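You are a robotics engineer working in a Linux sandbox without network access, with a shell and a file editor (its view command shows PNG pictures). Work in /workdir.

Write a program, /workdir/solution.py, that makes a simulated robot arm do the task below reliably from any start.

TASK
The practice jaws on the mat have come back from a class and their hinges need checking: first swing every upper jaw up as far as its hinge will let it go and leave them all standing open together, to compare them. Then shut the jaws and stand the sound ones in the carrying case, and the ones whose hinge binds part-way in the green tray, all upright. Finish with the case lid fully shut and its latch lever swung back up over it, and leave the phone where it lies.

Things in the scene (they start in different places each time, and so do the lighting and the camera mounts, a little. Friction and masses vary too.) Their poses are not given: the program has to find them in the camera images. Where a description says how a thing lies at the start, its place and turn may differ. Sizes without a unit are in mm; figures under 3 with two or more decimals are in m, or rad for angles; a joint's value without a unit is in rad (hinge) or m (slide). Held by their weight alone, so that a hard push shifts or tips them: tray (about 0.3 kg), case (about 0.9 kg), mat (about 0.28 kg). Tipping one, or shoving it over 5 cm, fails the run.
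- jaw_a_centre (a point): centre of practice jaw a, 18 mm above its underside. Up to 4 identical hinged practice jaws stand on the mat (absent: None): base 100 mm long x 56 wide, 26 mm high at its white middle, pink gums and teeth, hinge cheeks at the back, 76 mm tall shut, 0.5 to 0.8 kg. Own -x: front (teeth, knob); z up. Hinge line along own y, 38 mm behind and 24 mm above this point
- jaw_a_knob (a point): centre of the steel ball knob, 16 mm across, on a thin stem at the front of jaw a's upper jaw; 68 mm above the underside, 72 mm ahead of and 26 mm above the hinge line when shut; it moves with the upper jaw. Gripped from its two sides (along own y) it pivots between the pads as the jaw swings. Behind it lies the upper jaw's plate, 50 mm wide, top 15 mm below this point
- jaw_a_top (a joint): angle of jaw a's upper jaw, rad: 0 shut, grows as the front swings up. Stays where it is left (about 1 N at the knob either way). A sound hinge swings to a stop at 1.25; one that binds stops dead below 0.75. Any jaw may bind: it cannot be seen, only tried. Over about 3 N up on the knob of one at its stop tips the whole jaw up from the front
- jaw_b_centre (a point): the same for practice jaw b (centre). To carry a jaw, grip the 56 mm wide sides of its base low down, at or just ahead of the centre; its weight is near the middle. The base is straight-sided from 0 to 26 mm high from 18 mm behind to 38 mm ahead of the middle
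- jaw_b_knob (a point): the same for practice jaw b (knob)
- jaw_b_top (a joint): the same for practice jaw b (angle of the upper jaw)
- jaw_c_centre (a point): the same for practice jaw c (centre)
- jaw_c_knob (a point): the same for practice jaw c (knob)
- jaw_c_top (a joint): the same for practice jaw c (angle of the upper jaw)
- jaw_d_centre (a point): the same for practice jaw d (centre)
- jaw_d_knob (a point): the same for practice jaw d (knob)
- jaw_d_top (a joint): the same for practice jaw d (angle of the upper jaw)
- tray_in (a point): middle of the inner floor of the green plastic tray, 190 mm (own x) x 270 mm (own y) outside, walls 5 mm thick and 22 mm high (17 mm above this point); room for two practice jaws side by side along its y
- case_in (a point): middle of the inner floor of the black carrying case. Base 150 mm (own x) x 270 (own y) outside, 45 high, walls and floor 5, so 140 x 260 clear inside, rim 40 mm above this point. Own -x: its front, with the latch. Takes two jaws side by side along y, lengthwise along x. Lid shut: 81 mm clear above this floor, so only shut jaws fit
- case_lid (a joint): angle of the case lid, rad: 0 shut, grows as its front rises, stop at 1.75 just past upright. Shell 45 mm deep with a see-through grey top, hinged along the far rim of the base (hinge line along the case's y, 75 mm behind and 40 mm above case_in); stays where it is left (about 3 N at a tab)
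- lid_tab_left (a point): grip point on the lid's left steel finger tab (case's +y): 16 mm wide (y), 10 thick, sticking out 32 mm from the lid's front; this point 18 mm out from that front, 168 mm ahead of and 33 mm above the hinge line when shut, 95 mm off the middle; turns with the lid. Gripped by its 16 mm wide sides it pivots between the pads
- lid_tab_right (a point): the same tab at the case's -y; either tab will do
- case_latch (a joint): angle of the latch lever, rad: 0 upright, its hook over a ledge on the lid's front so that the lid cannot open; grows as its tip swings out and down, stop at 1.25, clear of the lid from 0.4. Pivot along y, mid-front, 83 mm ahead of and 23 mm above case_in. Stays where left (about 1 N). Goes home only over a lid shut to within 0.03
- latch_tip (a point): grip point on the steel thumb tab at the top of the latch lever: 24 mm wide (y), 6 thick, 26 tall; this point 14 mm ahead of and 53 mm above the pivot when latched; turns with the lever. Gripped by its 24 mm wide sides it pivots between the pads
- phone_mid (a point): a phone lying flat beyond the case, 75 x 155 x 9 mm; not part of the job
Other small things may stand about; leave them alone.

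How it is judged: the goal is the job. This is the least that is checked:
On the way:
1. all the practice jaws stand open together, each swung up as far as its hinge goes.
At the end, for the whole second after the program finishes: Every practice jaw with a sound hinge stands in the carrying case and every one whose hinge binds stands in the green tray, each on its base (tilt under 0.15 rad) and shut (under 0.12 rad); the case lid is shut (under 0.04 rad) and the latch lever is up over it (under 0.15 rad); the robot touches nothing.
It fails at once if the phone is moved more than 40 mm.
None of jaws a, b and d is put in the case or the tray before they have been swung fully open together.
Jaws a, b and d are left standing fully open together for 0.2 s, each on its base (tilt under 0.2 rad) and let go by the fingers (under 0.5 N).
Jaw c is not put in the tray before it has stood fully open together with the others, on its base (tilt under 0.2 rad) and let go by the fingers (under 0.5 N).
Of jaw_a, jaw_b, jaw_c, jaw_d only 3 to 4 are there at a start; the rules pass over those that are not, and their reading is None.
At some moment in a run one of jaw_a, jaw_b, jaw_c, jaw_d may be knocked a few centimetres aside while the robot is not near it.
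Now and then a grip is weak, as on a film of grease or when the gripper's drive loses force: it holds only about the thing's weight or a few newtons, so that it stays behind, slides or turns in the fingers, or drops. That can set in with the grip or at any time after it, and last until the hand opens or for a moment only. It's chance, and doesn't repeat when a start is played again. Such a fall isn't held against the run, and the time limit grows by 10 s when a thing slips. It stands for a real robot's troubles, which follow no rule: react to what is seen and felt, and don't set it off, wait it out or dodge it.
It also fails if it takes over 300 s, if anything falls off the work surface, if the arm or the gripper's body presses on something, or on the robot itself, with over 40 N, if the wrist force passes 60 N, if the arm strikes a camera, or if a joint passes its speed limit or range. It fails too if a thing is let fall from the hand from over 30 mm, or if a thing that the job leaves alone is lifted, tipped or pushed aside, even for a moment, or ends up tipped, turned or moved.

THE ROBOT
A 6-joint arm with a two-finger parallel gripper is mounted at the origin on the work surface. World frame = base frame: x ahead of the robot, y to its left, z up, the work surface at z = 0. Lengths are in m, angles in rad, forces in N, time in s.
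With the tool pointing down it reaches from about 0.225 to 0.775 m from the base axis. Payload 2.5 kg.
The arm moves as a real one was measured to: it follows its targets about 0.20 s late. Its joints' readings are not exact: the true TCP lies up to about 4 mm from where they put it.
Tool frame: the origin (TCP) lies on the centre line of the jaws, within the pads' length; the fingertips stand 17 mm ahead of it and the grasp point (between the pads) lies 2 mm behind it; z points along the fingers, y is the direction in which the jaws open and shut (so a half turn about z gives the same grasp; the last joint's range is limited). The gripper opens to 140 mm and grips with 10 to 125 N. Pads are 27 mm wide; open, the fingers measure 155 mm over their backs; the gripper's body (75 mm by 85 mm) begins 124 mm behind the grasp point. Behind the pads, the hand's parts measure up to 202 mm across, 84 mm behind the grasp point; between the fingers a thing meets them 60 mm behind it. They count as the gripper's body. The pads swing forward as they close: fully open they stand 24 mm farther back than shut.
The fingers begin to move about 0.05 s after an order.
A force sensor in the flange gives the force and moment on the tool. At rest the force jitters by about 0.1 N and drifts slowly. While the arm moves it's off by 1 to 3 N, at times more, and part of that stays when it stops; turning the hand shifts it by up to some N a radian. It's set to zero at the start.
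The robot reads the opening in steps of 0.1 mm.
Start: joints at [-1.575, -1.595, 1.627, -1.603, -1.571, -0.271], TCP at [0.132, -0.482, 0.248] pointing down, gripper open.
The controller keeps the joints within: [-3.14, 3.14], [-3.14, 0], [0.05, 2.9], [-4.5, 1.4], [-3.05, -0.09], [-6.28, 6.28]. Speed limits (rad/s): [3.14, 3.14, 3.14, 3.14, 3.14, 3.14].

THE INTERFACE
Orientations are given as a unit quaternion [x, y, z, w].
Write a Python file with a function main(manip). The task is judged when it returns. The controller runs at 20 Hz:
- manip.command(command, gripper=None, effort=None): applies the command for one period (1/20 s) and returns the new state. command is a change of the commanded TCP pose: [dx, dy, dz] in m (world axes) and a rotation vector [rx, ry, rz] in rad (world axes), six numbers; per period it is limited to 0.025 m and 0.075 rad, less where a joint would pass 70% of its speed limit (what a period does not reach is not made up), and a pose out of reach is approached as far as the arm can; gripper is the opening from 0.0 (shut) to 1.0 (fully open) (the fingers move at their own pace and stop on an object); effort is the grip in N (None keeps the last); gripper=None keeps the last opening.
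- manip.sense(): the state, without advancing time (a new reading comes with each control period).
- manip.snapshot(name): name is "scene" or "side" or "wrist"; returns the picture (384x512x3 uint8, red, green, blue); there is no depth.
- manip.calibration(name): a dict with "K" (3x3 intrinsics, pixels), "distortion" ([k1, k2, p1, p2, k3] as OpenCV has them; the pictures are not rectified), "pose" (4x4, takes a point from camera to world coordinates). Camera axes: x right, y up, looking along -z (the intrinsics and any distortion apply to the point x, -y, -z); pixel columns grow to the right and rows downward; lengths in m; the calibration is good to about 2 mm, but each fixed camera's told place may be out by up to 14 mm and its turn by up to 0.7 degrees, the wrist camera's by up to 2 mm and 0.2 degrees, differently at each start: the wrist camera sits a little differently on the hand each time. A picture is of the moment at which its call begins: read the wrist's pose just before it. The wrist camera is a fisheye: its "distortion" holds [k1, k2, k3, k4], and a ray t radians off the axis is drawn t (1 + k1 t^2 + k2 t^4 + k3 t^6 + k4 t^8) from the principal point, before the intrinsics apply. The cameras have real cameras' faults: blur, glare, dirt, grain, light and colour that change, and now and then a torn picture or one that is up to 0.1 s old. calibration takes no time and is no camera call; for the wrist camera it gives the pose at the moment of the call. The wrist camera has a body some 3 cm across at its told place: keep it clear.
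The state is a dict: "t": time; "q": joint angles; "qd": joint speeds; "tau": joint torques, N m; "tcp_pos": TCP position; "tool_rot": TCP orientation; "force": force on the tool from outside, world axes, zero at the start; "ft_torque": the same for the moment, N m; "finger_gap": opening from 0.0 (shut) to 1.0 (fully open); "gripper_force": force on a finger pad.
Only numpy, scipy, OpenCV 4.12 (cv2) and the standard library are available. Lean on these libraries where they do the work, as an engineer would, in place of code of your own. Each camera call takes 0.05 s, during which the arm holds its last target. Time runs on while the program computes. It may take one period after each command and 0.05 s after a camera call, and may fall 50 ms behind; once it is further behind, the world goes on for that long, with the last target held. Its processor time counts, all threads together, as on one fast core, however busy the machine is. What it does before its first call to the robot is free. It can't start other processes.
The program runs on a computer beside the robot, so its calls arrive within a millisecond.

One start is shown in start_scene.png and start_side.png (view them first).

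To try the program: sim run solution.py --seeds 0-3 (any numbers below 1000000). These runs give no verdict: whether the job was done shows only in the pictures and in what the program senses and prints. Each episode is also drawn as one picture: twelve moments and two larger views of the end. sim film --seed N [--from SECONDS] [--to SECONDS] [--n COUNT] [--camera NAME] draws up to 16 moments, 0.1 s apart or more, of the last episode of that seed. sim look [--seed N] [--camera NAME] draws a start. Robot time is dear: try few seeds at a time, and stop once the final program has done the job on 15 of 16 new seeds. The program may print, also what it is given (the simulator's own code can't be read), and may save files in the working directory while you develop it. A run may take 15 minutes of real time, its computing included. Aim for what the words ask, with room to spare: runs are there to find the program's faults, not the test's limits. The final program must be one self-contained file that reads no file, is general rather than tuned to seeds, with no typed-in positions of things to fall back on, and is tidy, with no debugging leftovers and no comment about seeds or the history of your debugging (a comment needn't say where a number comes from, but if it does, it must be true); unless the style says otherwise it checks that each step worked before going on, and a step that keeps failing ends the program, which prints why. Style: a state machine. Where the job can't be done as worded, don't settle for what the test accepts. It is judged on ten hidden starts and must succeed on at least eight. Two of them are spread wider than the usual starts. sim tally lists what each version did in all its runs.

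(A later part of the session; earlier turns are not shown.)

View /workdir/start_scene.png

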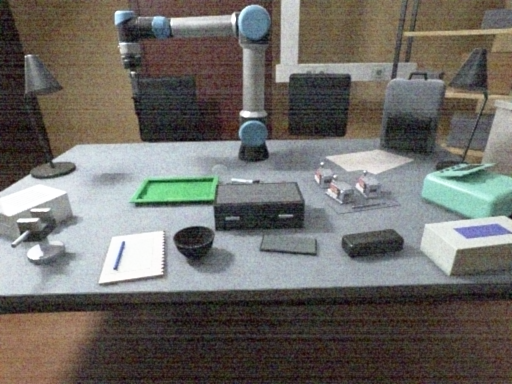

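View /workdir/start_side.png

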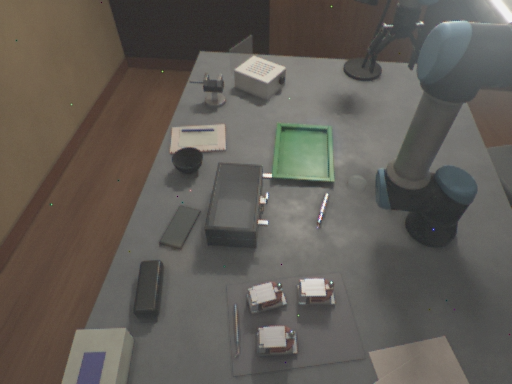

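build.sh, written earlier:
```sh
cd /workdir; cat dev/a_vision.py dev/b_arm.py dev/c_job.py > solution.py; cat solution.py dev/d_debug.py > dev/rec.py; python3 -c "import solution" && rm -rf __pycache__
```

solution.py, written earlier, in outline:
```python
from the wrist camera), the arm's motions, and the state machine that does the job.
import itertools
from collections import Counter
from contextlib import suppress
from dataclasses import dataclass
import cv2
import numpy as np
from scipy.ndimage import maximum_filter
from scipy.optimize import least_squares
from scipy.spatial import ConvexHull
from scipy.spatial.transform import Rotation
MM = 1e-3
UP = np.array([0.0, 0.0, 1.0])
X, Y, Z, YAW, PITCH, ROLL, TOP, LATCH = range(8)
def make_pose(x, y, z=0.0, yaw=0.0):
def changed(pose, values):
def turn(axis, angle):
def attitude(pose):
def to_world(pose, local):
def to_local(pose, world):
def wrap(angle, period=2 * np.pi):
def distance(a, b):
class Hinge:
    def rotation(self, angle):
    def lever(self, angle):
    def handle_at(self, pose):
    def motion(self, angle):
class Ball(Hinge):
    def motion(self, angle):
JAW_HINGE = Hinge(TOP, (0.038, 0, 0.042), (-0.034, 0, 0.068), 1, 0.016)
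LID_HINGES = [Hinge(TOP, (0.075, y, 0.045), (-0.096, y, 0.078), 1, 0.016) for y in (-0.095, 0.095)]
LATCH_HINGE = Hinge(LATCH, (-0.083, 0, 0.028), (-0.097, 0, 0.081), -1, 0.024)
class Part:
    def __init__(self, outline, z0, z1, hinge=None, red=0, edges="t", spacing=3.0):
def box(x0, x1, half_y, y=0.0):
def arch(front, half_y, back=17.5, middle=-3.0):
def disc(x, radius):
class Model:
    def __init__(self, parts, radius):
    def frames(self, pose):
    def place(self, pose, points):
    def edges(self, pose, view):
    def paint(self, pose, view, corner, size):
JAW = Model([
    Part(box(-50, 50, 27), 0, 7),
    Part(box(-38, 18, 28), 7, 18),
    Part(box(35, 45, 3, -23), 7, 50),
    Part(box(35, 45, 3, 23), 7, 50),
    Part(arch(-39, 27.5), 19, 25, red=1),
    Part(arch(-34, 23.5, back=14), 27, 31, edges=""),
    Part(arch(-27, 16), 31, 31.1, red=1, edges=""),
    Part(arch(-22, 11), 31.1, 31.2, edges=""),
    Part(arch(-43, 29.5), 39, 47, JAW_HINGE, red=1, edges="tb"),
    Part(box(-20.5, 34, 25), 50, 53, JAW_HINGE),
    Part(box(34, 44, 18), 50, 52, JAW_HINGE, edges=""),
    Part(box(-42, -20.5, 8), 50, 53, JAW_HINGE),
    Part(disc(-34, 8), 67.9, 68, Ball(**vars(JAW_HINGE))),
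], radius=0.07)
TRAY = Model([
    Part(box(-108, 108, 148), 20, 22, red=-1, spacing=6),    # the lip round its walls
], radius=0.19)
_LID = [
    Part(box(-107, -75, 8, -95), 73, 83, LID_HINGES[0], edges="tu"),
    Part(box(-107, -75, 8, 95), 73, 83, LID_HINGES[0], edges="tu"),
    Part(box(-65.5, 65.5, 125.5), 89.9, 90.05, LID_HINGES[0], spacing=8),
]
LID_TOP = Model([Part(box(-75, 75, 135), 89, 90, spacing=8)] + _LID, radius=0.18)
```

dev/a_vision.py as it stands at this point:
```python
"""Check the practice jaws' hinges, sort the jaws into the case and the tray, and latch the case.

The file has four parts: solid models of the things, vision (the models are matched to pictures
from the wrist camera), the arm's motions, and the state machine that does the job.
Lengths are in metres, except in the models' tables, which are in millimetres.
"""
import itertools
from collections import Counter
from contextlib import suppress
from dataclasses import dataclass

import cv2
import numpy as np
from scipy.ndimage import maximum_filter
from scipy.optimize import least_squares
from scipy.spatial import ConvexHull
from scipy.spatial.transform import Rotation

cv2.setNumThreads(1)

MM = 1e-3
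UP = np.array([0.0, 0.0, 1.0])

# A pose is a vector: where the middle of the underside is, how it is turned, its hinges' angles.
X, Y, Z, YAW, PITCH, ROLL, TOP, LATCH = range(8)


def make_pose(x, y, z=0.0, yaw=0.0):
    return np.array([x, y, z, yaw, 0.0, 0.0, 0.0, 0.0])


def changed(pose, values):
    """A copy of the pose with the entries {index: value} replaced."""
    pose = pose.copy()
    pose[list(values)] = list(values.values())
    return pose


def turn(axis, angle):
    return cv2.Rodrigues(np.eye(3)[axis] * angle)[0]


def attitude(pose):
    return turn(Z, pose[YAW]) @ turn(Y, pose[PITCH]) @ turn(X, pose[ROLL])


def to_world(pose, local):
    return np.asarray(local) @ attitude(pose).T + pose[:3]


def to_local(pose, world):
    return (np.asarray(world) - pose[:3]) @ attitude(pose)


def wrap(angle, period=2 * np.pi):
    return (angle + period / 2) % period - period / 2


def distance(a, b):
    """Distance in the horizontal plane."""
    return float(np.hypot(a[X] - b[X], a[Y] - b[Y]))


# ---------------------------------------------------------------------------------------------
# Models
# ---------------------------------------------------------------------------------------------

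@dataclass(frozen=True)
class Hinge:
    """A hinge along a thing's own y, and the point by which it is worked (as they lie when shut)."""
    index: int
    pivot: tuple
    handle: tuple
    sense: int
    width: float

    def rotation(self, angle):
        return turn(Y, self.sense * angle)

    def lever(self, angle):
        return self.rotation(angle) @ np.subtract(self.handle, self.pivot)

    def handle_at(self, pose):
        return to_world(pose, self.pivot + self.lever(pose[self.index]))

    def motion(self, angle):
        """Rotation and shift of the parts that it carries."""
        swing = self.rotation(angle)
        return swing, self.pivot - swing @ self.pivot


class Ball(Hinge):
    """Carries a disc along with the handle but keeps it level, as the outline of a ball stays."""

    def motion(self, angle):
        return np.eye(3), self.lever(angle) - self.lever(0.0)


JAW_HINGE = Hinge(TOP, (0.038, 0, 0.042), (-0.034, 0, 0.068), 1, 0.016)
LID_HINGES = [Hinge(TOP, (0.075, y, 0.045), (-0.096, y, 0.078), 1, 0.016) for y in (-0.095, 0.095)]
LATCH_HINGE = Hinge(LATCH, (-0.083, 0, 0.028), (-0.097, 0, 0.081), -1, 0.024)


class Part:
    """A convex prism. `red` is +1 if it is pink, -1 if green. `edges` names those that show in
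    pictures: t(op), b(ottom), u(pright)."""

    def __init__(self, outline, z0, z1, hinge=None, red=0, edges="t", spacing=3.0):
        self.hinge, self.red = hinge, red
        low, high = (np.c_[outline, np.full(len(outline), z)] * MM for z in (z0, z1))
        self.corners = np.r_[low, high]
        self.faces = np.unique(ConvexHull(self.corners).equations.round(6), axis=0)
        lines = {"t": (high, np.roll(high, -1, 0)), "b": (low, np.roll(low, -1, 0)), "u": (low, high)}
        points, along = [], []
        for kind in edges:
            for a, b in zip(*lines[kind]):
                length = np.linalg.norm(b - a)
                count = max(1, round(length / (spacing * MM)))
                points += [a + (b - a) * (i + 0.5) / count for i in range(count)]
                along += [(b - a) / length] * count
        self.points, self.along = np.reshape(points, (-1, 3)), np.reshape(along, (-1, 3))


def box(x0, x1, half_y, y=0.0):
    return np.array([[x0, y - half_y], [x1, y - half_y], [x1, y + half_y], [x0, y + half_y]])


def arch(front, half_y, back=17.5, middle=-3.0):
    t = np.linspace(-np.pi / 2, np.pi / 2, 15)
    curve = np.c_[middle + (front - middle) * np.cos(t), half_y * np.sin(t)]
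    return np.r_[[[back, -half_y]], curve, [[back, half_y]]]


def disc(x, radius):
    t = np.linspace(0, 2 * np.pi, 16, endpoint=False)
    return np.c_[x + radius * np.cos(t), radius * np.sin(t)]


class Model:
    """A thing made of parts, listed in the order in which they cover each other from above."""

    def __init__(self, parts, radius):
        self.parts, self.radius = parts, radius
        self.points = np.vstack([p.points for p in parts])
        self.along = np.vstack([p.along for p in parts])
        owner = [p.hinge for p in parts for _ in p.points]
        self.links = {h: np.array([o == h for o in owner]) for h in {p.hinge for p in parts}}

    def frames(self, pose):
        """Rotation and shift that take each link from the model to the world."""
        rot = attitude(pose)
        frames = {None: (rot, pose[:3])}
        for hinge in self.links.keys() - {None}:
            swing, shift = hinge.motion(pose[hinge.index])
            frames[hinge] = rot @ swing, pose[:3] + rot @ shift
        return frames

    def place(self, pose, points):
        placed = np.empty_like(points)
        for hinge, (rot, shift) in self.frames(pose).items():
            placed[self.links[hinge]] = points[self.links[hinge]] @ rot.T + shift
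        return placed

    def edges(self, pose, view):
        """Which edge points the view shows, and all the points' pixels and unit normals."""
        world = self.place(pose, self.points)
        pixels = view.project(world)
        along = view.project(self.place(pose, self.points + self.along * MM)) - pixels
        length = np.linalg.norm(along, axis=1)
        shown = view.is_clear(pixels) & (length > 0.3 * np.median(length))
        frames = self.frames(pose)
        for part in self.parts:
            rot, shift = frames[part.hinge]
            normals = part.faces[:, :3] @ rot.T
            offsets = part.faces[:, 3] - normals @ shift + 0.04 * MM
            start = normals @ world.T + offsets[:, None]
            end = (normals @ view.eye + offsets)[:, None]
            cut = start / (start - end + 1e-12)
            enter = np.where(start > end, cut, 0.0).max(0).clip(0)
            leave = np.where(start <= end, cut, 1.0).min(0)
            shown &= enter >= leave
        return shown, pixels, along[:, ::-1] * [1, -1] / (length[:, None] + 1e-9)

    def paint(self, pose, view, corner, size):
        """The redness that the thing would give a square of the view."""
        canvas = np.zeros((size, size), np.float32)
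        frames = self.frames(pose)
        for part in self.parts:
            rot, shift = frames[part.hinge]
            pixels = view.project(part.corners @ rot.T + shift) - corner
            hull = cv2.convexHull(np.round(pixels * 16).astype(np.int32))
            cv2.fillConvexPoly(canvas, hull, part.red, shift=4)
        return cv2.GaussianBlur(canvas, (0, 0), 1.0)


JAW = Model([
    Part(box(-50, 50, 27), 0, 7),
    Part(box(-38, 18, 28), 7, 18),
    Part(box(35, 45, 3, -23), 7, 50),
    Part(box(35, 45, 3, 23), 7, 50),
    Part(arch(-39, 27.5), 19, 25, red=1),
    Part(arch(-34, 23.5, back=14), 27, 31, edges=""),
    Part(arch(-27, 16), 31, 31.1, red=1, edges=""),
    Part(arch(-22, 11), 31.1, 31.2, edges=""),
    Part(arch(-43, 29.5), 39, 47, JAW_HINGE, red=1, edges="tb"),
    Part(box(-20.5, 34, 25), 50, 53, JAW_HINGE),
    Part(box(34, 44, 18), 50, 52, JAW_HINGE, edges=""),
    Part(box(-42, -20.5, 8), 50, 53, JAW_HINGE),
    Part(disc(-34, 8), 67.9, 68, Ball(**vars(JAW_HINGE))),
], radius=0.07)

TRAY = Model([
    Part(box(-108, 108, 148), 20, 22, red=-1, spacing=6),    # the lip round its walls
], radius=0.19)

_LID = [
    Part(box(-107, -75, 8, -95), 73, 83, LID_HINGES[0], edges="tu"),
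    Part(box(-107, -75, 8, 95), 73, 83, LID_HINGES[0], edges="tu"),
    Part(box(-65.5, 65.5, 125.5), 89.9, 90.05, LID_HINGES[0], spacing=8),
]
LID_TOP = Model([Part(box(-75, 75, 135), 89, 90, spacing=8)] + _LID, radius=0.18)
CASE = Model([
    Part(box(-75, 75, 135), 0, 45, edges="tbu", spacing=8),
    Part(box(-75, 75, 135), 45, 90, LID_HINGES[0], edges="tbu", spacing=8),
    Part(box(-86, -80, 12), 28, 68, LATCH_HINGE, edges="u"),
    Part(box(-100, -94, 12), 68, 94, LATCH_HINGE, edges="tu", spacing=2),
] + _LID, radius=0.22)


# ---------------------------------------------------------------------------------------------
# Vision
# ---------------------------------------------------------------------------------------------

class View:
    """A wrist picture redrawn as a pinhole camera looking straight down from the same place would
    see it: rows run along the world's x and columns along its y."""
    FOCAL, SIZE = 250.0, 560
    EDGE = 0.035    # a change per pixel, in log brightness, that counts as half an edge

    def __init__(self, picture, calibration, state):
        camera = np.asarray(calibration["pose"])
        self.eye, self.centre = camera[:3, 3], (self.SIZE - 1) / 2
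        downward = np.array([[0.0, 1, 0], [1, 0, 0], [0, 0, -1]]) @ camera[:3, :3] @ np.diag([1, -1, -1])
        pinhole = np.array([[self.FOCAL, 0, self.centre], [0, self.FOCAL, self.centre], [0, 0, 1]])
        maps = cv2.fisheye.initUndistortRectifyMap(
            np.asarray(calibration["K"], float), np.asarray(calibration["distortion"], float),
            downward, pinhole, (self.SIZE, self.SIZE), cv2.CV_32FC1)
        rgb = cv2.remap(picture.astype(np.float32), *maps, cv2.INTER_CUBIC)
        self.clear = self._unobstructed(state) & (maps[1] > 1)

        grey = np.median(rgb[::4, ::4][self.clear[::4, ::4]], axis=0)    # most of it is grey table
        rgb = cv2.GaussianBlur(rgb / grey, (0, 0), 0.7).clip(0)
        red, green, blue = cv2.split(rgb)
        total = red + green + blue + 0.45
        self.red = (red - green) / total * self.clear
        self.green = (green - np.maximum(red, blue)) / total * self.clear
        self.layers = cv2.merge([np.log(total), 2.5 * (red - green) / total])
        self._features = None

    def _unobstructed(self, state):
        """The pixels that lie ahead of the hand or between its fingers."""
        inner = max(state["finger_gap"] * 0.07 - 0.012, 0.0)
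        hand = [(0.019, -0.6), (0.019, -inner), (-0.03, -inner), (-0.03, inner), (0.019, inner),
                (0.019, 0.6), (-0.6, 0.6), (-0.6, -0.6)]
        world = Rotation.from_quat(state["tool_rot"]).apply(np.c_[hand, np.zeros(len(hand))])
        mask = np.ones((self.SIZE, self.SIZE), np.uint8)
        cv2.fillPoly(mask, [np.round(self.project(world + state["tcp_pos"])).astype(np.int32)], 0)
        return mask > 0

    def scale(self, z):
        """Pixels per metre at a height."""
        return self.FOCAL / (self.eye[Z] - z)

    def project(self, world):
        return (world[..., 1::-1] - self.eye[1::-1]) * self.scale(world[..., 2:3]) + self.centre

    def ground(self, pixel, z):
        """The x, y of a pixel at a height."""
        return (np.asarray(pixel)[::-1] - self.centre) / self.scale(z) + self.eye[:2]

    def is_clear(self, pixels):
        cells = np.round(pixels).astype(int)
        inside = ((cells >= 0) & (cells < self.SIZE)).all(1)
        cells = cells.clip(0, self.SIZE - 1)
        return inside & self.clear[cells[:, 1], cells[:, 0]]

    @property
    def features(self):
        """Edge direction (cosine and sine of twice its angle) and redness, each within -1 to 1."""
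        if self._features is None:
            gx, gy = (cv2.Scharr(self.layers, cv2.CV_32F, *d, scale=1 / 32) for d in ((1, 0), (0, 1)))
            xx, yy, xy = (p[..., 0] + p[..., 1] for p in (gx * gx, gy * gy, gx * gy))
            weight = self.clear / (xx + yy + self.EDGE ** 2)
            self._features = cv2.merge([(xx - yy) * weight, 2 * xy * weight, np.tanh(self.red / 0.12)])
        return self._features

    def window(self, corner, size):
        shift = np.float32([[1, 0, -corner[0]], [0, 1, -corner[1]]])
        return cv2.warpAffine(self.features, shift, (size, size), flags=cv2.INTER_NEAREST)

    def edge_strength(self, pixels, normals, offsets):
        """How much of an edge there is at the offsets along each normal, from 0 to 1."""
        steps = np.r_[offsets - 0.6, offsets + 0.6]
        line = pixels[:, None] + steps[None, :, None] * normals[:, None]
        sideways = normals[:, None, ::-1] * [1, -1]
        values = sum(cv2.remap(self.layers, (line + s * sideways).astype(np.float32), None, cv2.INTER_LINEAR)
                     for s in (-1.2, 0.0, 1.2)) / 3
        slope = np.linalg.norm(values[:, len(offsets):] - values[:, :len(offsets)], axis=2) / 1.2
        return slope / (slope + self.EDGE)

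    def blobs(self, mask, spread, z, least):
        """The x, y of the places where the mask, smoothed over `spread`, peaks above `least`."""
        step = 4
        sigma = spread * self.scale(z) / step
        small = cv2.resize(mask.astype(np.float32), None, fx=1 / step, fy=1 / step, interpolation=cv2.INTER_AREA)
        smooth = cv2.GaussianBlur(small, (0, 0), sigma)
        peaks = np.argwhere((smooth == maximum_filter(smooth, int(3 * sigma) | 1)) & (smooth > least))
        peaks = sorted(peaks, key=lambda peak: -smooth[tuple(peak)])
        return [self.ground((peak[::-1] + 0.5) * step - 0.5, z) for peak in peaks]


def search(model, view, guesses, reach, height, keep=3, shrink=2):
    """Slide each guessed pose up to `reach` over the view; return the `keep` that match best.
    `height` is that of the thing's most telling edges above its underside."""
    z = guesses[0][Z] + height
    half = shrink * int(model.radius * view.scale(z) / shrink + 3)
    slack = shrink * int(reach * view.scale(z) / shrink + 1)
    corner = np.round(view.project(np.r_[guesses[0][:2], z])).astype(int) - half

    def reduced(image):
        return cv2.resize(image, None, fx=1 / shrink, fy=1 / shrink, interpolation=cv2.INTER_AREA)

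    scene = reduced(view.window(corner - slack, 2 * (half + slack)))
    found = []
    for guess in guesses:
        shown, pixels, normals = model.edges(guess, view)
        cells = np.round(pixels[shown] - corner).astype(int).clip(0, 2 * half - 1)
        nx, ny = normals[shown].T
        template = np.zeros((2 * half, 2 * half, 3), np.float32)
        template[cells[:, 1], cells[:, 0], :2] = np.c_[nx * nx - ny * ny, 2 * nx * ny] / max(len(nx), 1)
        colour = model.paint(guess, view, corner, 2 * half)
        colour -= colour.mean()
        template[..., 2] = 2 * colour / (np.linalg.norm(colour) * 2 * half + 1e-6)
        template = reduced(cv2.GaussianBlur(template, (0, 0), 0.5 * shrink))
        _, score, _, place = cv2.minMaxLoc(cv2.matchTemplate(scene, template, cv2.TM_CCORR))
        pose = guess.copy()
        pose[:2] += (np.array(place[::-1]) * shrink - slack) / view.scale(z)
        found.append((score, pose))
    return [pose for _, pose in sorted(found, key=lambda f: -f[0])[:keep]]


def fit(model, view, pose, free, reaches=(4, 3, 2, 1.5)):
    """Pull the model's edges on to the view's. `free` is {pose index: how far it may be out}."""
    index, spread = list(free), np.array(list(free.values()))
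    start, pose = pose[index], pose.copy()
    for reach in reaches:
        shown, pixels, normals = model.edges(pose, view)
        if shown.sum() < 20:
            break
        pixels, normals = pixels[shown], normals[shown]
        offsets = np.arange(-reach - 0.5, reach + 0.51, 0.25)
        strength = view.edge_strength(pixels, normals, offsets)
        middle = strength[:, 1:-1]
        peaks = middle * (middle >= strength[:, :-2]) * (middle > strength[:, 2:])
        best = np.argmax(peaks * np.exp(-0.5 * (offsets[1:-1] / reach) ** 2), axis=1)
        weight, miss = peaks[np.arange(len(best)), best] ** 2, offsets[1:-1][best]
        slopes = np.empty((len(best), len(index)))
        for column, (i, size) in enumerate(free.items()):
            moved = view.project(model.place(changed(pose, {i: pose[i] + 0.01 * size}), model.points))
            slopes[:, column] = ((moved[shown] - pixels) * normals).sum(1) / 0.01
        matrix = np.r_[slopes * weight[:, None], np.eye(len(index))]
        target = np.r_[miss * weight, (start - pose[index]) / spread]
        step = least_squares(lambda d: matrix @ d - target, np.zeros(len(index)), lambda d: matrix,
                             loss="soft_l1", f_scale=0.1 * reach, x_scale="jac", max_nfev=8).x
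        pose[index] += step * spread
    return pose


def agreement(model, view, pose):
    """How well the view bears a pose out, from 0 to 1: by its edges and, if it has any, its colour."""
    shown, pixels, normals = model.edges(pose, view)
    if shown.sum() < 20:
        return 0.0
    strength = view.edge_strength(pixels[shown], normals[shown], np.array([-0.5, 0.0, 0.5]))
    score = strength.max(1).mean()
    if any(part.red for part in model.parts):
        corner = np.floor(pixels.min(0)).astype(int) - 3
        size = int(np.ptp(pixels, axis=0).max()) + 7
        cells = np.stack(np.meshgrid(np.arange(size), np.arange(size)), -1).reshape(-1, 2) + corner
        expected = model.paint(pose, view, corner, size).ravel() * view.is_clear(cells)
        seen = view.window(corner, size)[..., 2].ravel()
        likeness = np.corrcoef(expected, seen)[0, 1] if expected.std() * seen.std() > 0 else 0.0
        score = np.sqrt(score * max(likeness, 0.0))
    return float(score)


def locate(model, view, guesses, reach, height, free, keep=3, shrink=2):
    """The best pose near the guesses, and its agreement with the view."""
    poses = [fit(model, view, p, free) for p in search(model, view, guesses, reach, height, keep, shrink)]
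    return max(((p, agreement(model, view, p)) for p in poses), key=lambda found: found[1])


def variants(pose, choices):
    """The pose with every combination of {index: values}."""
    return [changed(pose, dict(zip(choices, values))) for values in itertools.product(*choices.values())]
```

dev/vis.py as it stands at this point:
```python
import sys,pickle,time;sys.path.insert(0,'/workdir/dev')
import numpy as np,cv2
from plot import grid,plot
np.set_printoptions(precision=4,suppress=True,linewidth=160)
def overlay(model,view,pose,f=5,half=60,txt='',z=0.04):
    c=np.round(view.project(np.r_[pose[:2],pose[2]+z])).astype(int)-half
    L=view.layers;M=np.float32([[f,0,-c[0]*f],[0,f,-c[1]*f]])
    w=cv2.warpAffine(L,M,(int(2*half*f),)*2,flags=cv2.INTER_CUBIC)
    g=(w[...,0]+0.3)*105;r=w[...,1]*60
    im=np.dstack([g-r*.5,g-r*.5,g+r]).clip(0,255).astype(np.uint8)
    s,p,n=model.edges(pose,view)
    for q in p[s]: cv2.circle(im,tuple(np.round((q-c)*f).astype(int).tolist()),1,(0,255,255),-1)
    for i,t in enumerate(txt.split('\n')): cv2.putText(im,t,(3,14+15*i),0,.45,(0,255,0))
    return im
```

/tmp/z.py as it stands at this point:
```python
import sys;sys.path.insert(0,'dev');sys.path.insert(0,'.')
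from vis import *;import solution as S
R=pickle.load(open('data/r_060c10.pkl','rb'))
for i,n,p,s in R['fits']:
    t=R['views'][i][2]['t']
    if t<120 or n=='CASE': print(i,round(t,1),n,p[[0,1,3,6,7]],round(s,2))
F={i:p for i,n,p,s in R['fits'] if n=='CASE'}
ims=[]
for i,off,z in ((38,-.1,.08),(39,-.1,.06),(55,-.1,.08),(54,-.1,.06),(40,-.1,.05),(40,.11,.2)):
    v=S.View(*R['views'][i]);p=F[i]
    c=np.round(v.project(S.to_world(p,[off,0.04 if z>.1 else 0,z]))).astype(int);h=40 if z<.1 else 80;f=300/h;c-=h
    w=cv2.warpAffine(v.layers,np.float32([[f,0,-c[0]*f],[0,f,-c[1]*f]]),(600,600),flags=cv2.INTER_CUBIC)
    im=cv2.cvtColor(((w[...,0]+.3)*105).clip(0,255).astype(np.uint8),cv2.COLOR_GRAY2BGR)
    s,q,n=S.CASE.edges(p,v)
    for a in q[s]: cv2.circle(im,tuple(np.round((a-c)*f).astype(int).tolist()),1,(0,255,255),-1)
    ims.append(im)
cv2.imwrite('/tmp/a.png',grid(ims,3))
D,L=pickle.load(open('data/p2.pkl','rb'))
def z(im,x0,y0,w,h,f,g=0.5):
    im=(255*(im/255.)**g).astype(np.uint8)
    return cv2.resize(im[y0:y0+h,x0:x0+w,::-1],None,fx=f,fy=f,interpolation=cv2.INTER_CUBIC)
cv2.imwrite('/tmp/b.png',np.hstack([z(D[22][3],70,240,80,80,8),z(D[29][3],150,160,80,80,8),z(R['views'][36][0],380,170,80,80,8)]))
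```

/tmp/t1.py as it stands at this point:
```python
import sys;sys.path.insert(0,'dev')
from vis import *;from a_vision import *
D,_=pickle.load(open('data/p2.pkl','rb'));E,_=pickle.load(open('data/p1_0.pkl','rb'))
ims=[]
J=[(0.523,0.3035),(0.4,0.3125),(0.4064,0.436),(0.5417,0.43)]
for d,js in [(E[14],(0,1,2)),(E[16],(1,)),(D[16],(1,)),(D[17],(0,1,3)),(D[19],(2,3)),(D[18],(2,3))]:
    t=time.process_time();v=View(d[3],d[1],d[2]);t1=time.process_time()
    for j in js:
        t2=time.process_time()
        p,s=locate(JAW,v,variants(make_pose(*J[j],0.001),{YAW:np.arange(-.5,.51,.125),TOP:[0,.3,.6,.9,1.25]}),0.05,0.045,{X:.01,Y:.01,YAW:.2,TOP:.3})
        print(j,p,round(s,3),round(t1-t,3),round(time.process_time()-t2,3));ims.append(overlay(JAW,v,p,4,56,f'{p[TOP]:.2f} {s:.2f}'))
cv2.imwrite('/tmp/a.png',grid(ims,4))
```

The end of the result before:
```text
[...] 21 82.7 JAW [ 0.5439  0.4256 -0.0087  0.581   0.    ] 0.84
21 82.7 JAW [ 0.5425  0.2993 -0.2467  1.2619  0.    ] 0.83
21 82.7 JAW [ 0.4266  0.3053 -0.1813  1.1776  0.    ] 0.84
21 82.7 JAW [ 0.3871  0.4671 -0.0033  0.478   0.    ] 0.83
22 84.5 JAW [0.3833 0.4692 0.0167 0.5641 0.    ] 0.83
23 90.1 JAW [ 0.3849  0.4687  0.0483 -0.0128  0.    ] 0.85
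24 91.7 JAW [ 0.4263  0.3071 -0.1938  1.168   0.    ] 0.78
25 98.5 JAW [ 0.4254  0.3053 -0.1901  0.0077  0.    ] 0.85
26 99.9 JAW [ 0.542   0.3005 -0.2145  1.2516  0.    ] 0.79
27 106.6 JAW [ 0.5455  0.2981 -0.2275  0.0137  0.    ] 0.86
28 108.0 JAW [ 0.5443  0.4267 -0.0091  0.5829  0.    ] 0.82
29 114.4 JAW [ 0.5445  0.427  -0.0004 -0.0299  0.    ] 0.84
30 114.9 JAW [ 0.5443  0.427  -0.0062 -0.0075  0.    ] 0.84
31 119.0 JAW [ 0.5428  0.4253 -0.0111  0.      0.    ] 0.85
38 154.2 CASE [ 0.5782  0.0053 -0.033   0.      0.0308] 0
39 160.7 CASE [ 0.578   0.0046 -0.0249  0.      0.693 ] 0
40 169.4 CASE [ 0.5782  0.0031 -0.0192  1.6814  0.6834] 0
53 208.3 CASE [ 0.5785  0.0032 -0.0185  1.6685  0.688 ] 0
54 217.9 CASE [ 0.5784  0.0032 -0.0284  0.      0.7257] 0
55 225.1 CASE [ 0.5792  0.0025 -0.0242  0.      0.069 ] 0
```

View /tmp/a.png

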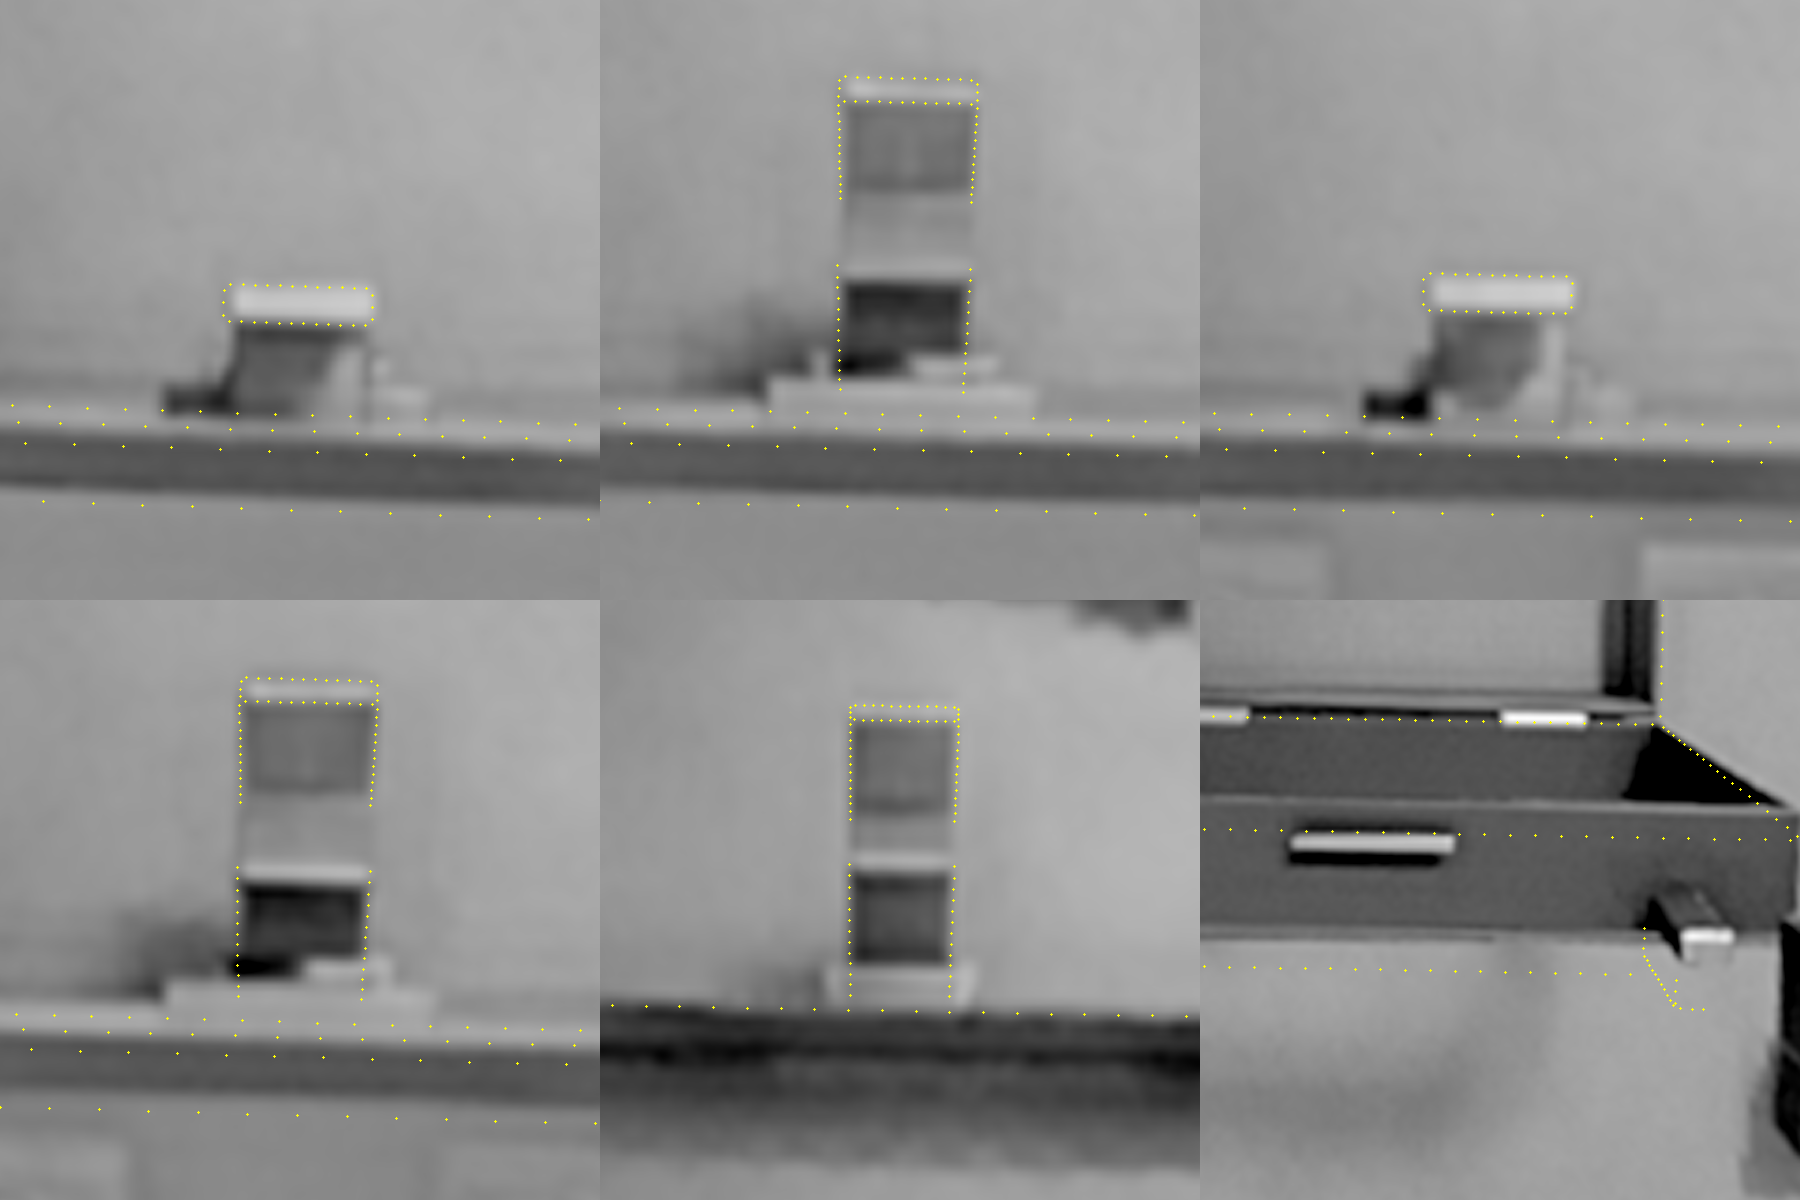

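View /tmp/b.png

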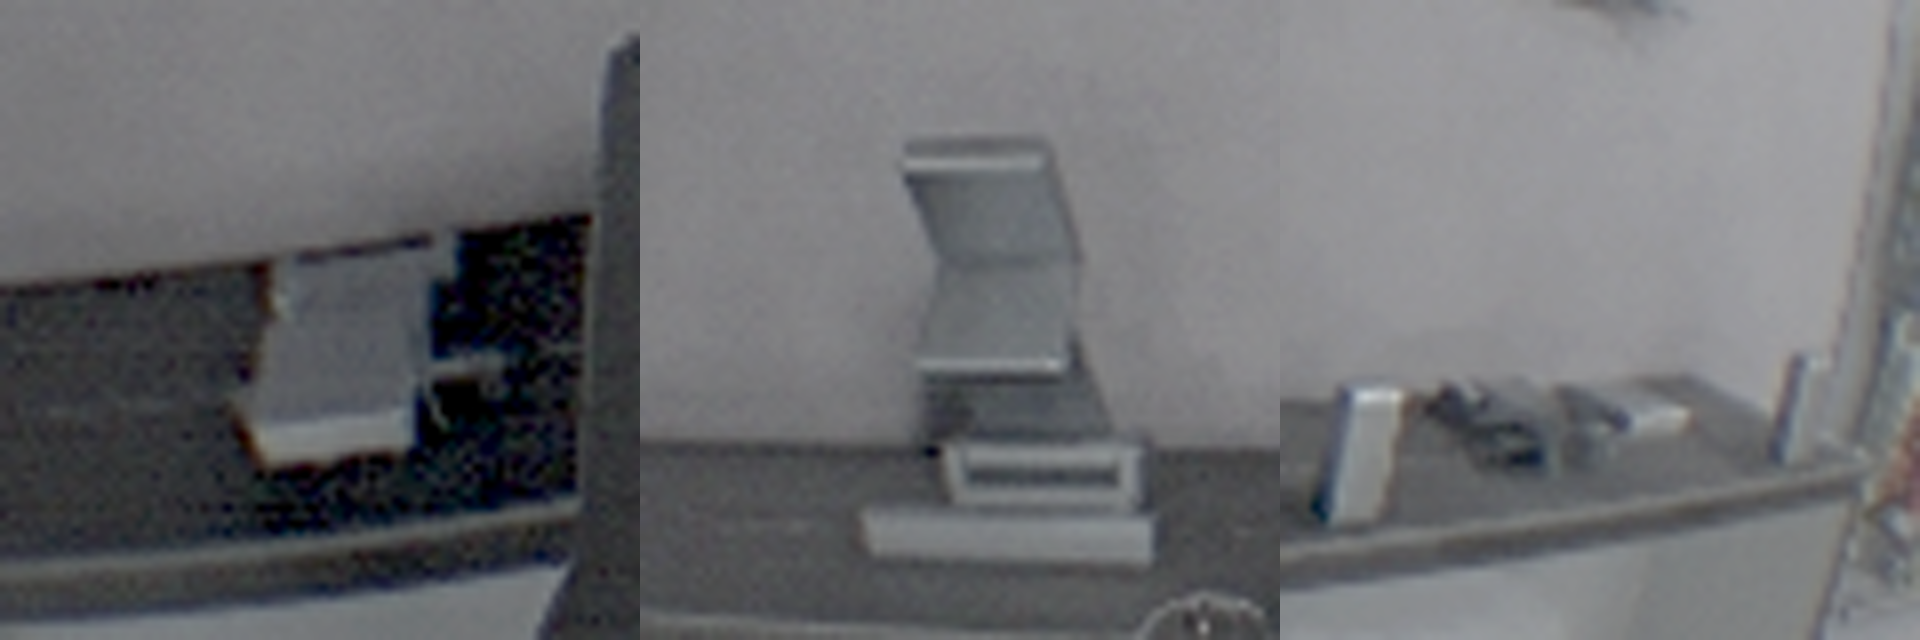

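```bash
cd /workdir; python3 - <<'E'
s=open('dev/a_vision.py').read()
def rep(a,b):
    global s
    assert a in s,a
    s=s.replace(a,b)
rep('''        self.parts, self.radius = parts, radius
''','''        self.parts, self.radius = parts, radius
        self.reds = min(0, *(p.red for p in parts)), max(0, *(p.red for p in parts))
        self.rounded = np.array([p.red > 0 for p in parts for _ in p.points])
''')
rep('''        """Which edge points the view shows, and all the points' pixels and unit normals."""''',
'''        """Which edge points the view shows and, for these, their pixels, their unit normals and
        the sign of the change in redness along the normal."""''')
rep('''        return shown, pixels, along[:, ::-1] * [1, -1] / (length[:, None] + 1e-9)
''','''        normals = along[:, ::-1] * [1, -1] / (length[:, None] + 1e-9)
        change = np.zeros(len(pixels))
        if any(self.reds):
            zoom, corner = 4, pixels.min(0) - 2
            canvas = self.paint(pose, view, corner, int(np.ptp(pixels, axis=0).max()) + 5, zoom)
            for way in (-1, 1):
                cells = np.round((pixels + 0.5 * way * normals - corner) * zoom).astype(int)
                change += way * canvas[cells[:, 1], cells[:, 0]]
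            shown &= ~self.rounded | (change != 0)    # of the gums only the outline shows
        return shown, pixels[shown], normals[shown], change[shown]
''')
rep("def paint(self, pose, view, corner, size):","def paint(self, pose, view, corner, size, zoom=1):")
rep("canvas = np.zeros((size, size), np.float32)","canvas = np.zeros((size * zoom, size * zoom), np.float32)")
rep("np.round(pixels * 16)","np.round(pixels * zoom * 16)")
rep("        return cv2.GaussianBlur(canvas, (0, 0), 1.0)\n","        return canvas\n")
rep("self.layers = cv2.merge([np.log(total), 2.5 * (red - green) / total])",
"""light = cv2.blur(cv2.blur(total, (15, 15)), (15, 15))
        self.layers = cv2.merge([total / light, 2.5 * (red - green) / light])""")
rep("# a change per pixel, in log brightness, that counts as half an edge","# a change per pixel, as a share of the brightness, that counts as half an edge")
rep('''    def window(self, corner, size):
        shift = np.float32([[1, 0, -corner[0]], [0, 1, -corner[1]]])
        return cv2.warpAffine(self.features, shift, (size, size), flags=cv2.INTER_NEAREST)

    def edge_strength(self, pixels, normals, offsets):''','''    def window(self, corner, size, reds):
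        """A square of the features, with the redness kept within a range."""
        shift = np.float32([[1, 0, -corner[0]], [0, 1, -corner[1]]])
        window = cv2.warpAffine(self.features, shift, (size, size), flags=cv2.INTER_NEAREST)
        window[..., 2] = window[..., 2].clip(*reds)
        return window

    def edge_strength(self, pixels, normals, change, offsets):''')
rep('''        slope = np.linalg.norm(values[:, len(offsets):] - values[:, :len(offsets)], axis=2) / 1.2
''','''        slopes = (values[:, len(offsets):] - values[:, :len(offsets)]) / 1.2
        slope = np.where(change[:, None] == 0, np.linalg.norm(slopes, axis=2),
                         (change[:, None] * slopes[..., 1]).clip(0))
''')
rep("view.window(corner - slack, 2 * (half + slack))","view.window(corner - slack, 2 * (half + slack), model.reds)")
rep('''        shown, pixels, normals = model.edges(guess, view)
        cells = np.round(pixels[shown] - corner).astype(int).clip(0, 2 * half - 1)
        nx, ny = normals[shown].T
''','''        _, pixels, normals, _ = model.edges(guess, view)
        cells = np.round(pixels - corner).astype(int).clip(0, 2 * half - 1)
        nx, ny = normals.T
''')
rep('''        shown, pixels, normals = model.edges(pose, view)
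        if shown.sum() < 20:
            break
        pixels, normals = pixels[shown], normals[shown]
''','''        shown, pixels, normals, change = model.edges(pose, view)
        if shown.sum() < 20:
            break
''')
rep("view.edge_strength(pixels, normals, offsets)","view.edge_strength(pixels, normals, change, offsets)")
rep('''    shown, pixels, normals = model.edges(pose, view)
    if shown.sum() < 20:
        return 0.0
    strength = view.edge_strength(pixels[shown], normals[shown], np.array([-0.5, 0.0, 0.5]))
    score = strength.max(1).mean()
    if any(part.red for part in model.parts):''','''    shown, pixels, normals, change = model.edges(pose, view)
    if shown.sum() < 20:
        return 0.0
    score = view.edge_strength(pixels, normals, change, np.array([-0.3, 0.3])).max(1).mean()
    if any(model.reds):''')
rep("        expected = model.paint(pose, view, corner, size).ravel() * view.is_clear(cells)\n","        expected = cv2.GaussianBlur(model.paint(pose, view, corner, size), (0, 0), 1).ravel() * view.is_clear(cells)\n")
rep("view.window(corner, size)[..., 2]","view.window(corner, size, model.reds)[..., 2]")
rep('Part(box(-75, 75, 135), 0, 45, edges="tbu", spacing=8)','Part(box(-75, 75, 135), 0, 45, spacing=8)')
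rep("box(-65.5, 65.5, 125.5)","box(-66.5, 66.5, 126.5)")
rep("Part(box(-20.5, 34, 25), 50, 53, JAW_HINGE),","Part(box(-20.5, 34, 25), 49, 53, JAW_HINGE, edges=\"tb\"),")
open('dev/a_vision.py','w').write(s)
s=open('dev/vis.py').read()
rep("s,p,n=model.edges(pose,view)\n    for q in p[s]: cv2.circle(im,tuple(np.round((q-c)*f).astype(int).tolist()),1,(0,255,255),-1)","s,p,n,ch=model.edges(pose,view)\n    for q,k in zip(p,ch): cv2.circle(im,tuple(np.round((q-c)*f).astype(int).tolist()),1,(0,255,255) if k==0 else (255,80,0),-1)")
rep("g=(w[...,0]+0.3)*105","g=w[...,0]*125")
open('dev/vis.py','w').write(s)
E
sh dev/build.sh
cat > /tmp/t3.py <<'E'
import sys;sys.path.insert(0,'dev');sys.path.insert(0,'.')
from vis import *;from solution import *
R=pickle.load(open('data/r_060c10.pkl','rb'));ims=[];seen=set()
for i,n,p,s in R['fits']:
    if n!='JAW' or i<4 or i in(31,32,35,36,42,43,46,47) or (i in seen and i!=21): continue
    seen.add(i);v=View(*R['views'][i]);out=[]
    for d in (-.12,0,.12):
        q,s=locate(JAW,v,[changed(p,{TOP:p[TOP]+d})],0.02,0.045,{**PLANAR,TOP:.3});out.append((s,q))
    s,q=max(out,key=lambda o:o[0])
    print(i,q[[0,1,3,6]],round(s,2),'|',[(round(float(o[1][6]),2),round(o[0],3)) for o in out])
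    if i in (4,5,7,13,18,20,22,24,25,28,33,44): ims.append(overlay(JAW,v,q,5,48,f'{i} {q[6]:.2f}',z=.05))
cv2.imwrite('/tmp/a.png',grid(ims,4))
E
OMP_NUM_THREADS=1 python3 /tmp/t3.py
```

View /tmp/a.png

```text
4 [ 0.5408  0.4281 -0.0153  0.0401] 0.83 | [(0.04, 0.828), (0.04, 0.831), (0.04, 0.829)]
5 [ 0.5404  0.427  -0.0011  0.7076] 0.81 | [(0.58, 0.764), (0.58, 0.761), (0.71, 0.814)]
6 [ 0.5226  0.3021 -0.1922  0.0167] 0.82 | [(0.02, 0.824), (0.02, 0.824), (0.11, 0.802)]
7 [ 0.5267  0.3011 -0.1864  1.2851] 0.75 | [(1.11, 0.529), (1.23, 0.719), (1.29, 0.745)]
8 [ 0.5307  0.3    -0.1861  1.2272] 0.71 | [(1.13, 0.599), (1.23, 0.713), (1.4, 0.594)]
9 [ 0.5352  0.2992 -0.1773  1.2772] 0.76 | [(1.1, 0.526), (1.28, 0.757), (1.4, 0.55)]
10 [ 0.5397  0.2986 -0.1737  1.2208] 0.71 | [(1.13, 0.594), (1.22, 0.705), (1.39, 0.601)]
11 [ 0.5422  0.2989 -0.2591  1.2454] 0.77 | [(1.2, 0.714), (1.25, 0.767), (1.38, 0.61)]
12 [ 0.3997  0.3118 -0.2019 -0.02  ] 0.84 | [(-0.02, 0.84), (-0.02, 0.84), (-0.01, 0.839)]
13 [ 0.4042  0.3103 -0.1903  1.2819] 0.78 | [(1.13, 0.537), (1.28, 0.78), (1.29, 0.775)]
14 [ 0.4087  0.3094 -0.1858  1.2224] 0.69 | [(1.14, 0.616), (1.22, 0.694), (1.4, 0.636)]
15 [ 0.4131  0.3083 -0.1849  1.2787] 0.77 | [(1.22, 0.72), (1.28, 0.771), (1.28, 0.588)]
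16 [ 0.4178  0.3076 -0.1867  1.2171] 0.71 | [(1.13, 0.604), (1.22, 0.711), (1.39, 0.632)]
17 [ 0.422   0.3063 -0.1844  1.2177] 0.76 | [(1.11, 0.662), (1.22, 0.764), (1.32, 0.645)]
18 [ 0.3876  0.4697 -0.0027  0.0003] 0.84 | [(0.0, 0.836), (-0.0, 0.836), (0.0, 0.836)]
19 [ 0.3877  0.47    0.0016 -0.0083] 0.83 | [(-0.01, 0.825), (-0.01, 0.83), (-0.01, 0.83)]
20 [0.3866 0.4692 0.0174 0.4619] 0.82 | [(0.35, 0.791), (0.42, 0.81), (0.46, 0.817)]
21 [ 0.5438  0.4261 -0.0092  0.6411] 0.81 | [(0.52, 0.733), (0.6, 0.801), (0.64, 0.808)]
21 [ 0.5419  0.2991 -0.2492  1.263 ] 0.78 | [(1.18, 0.744), (1.26, 0.777), (1.25, 0.617)]
21 [ 0.422   0.3055 -0.185   1.2439] 0.78 | [(1.11, 0.691), (1.17, 0.767), (1.24, 0.776)]
21 [ 0.3868  0.4677 -0.0011  0.4614] 0.8 | [(0.43, 0.799), (0.44, 0.8), (0.46, 0.803)]
22 [0.3831 0.4692 0.0132 0.5686] 0.82 | [(0.42, 0.806), (0.47, 0.813), (0.57, 0.818)]
23 [ 0.385   0.4688  0.0469 -0.0075] 0.83 | [(-0.01, 0.832), (-0.01, 0.832), (-0.01, 0.832)]
24 [ 0.4261  0.3056 -0.1901  1.1653] 0.7 | [(1.05, 0.584), (1.17, 0.703), (1.32, 0.653)]
25 [ 0.4254  0.3053 -0.19    0.0114] 0.83 | [(0.01, 0.835), (0.01, 0.832), (0.02, 0.831)]
26 [ 0.5422  0.2998 -0.2312  1.2482] 0.75 | [(1.16, 0.661), (1.25, 0.749), (1.37, 0.597)]
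27 [ 0.5457  0.298  -0.2284  0.0004] 0.84 | [(-0.0, 0.835), (-0.0, 0.833), (0.0, 0.835)]
28 [ 0.544   0.4271 -0.005   0.6388] 0.78 | [(0.46, 0.725), (0.6, 0.775), (0.64, 0.779)]
29 [ 0.5444  0.427  -0.0066 -0.1925] 0.83 | [(-0.19, 0.831), (-0.03, 0.826), (-0.03, 0.827)]
30 [ 0.5441  0.427  -0.0099  0.0083] 0.83 | [(0.0, 0.825), (0.0, 0.821), (0.01, 0.825)]
33 [ 0.4396 -0.4198 -0.0281 -0.0419] 0.82 | [(-0.04, 0.819), (-0.03, 0.819), (-0.02, 0.819)]
34 [ 0.3849  0.4689  0.0463 -0.0144] 0.84 | [(-0.01, 0.836), (-0.01, 0.836), (-0.01, 0.836)]
37 [ 0.4415 -0.3    -0.0307 -0.0615] 0.82 | [(-0.06, 0.821), (-0.06, 0.82), (-0.03, 0.813)]
41 [ 0.5456  0.2982 -0.2366 -0.0126] 0.82 | [(-0.01, 0.824), (-0.01, 0.822), (-0.01, 0.821)]
44 [ 0.5761 -0.0583 -0.0139 -0.0037] 0.83 | [(-0.0, 0.829), (-0.0, 0.83), (0.02, 0.828)]
45 [ 0.4255  0.3053 -0.1911 -0.002 ] 0.83 | [(-0.01, 0.826), (-0.0, 0.828), (-0.0, 0.829)]
48 [ 0.5781  0.0616 -0.0104  0.0069] 0.84 | [(0.01, 0.837), (0.01, 0.836), (0.02, 0.833)]
49 [ 0.5782  0.0615 -0.0134  0.0071] 0.83 | [(0.01, 0.833), (0.01, 0.832), (0.01, 0.828)]
50 [ 0.5761 -0.0591 -0.0212  0.0106] 0.84 | [(0.01, 0.836), (0.01, 0.836), (0.1, 0.823)]
51 [ 0.4414 -0.3001 -0.0303 -0.0188] 0.82 | [(-0.02, 0.819), (-0.02, 0.818), (-0.02, 0.817)]
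52 [ 0.4394 -0.4199 -0.0309 -0.0406] 0.82 | [(-0.04, 0.821), (-0.04, 0.822), (-0.04, 0.82)]
```

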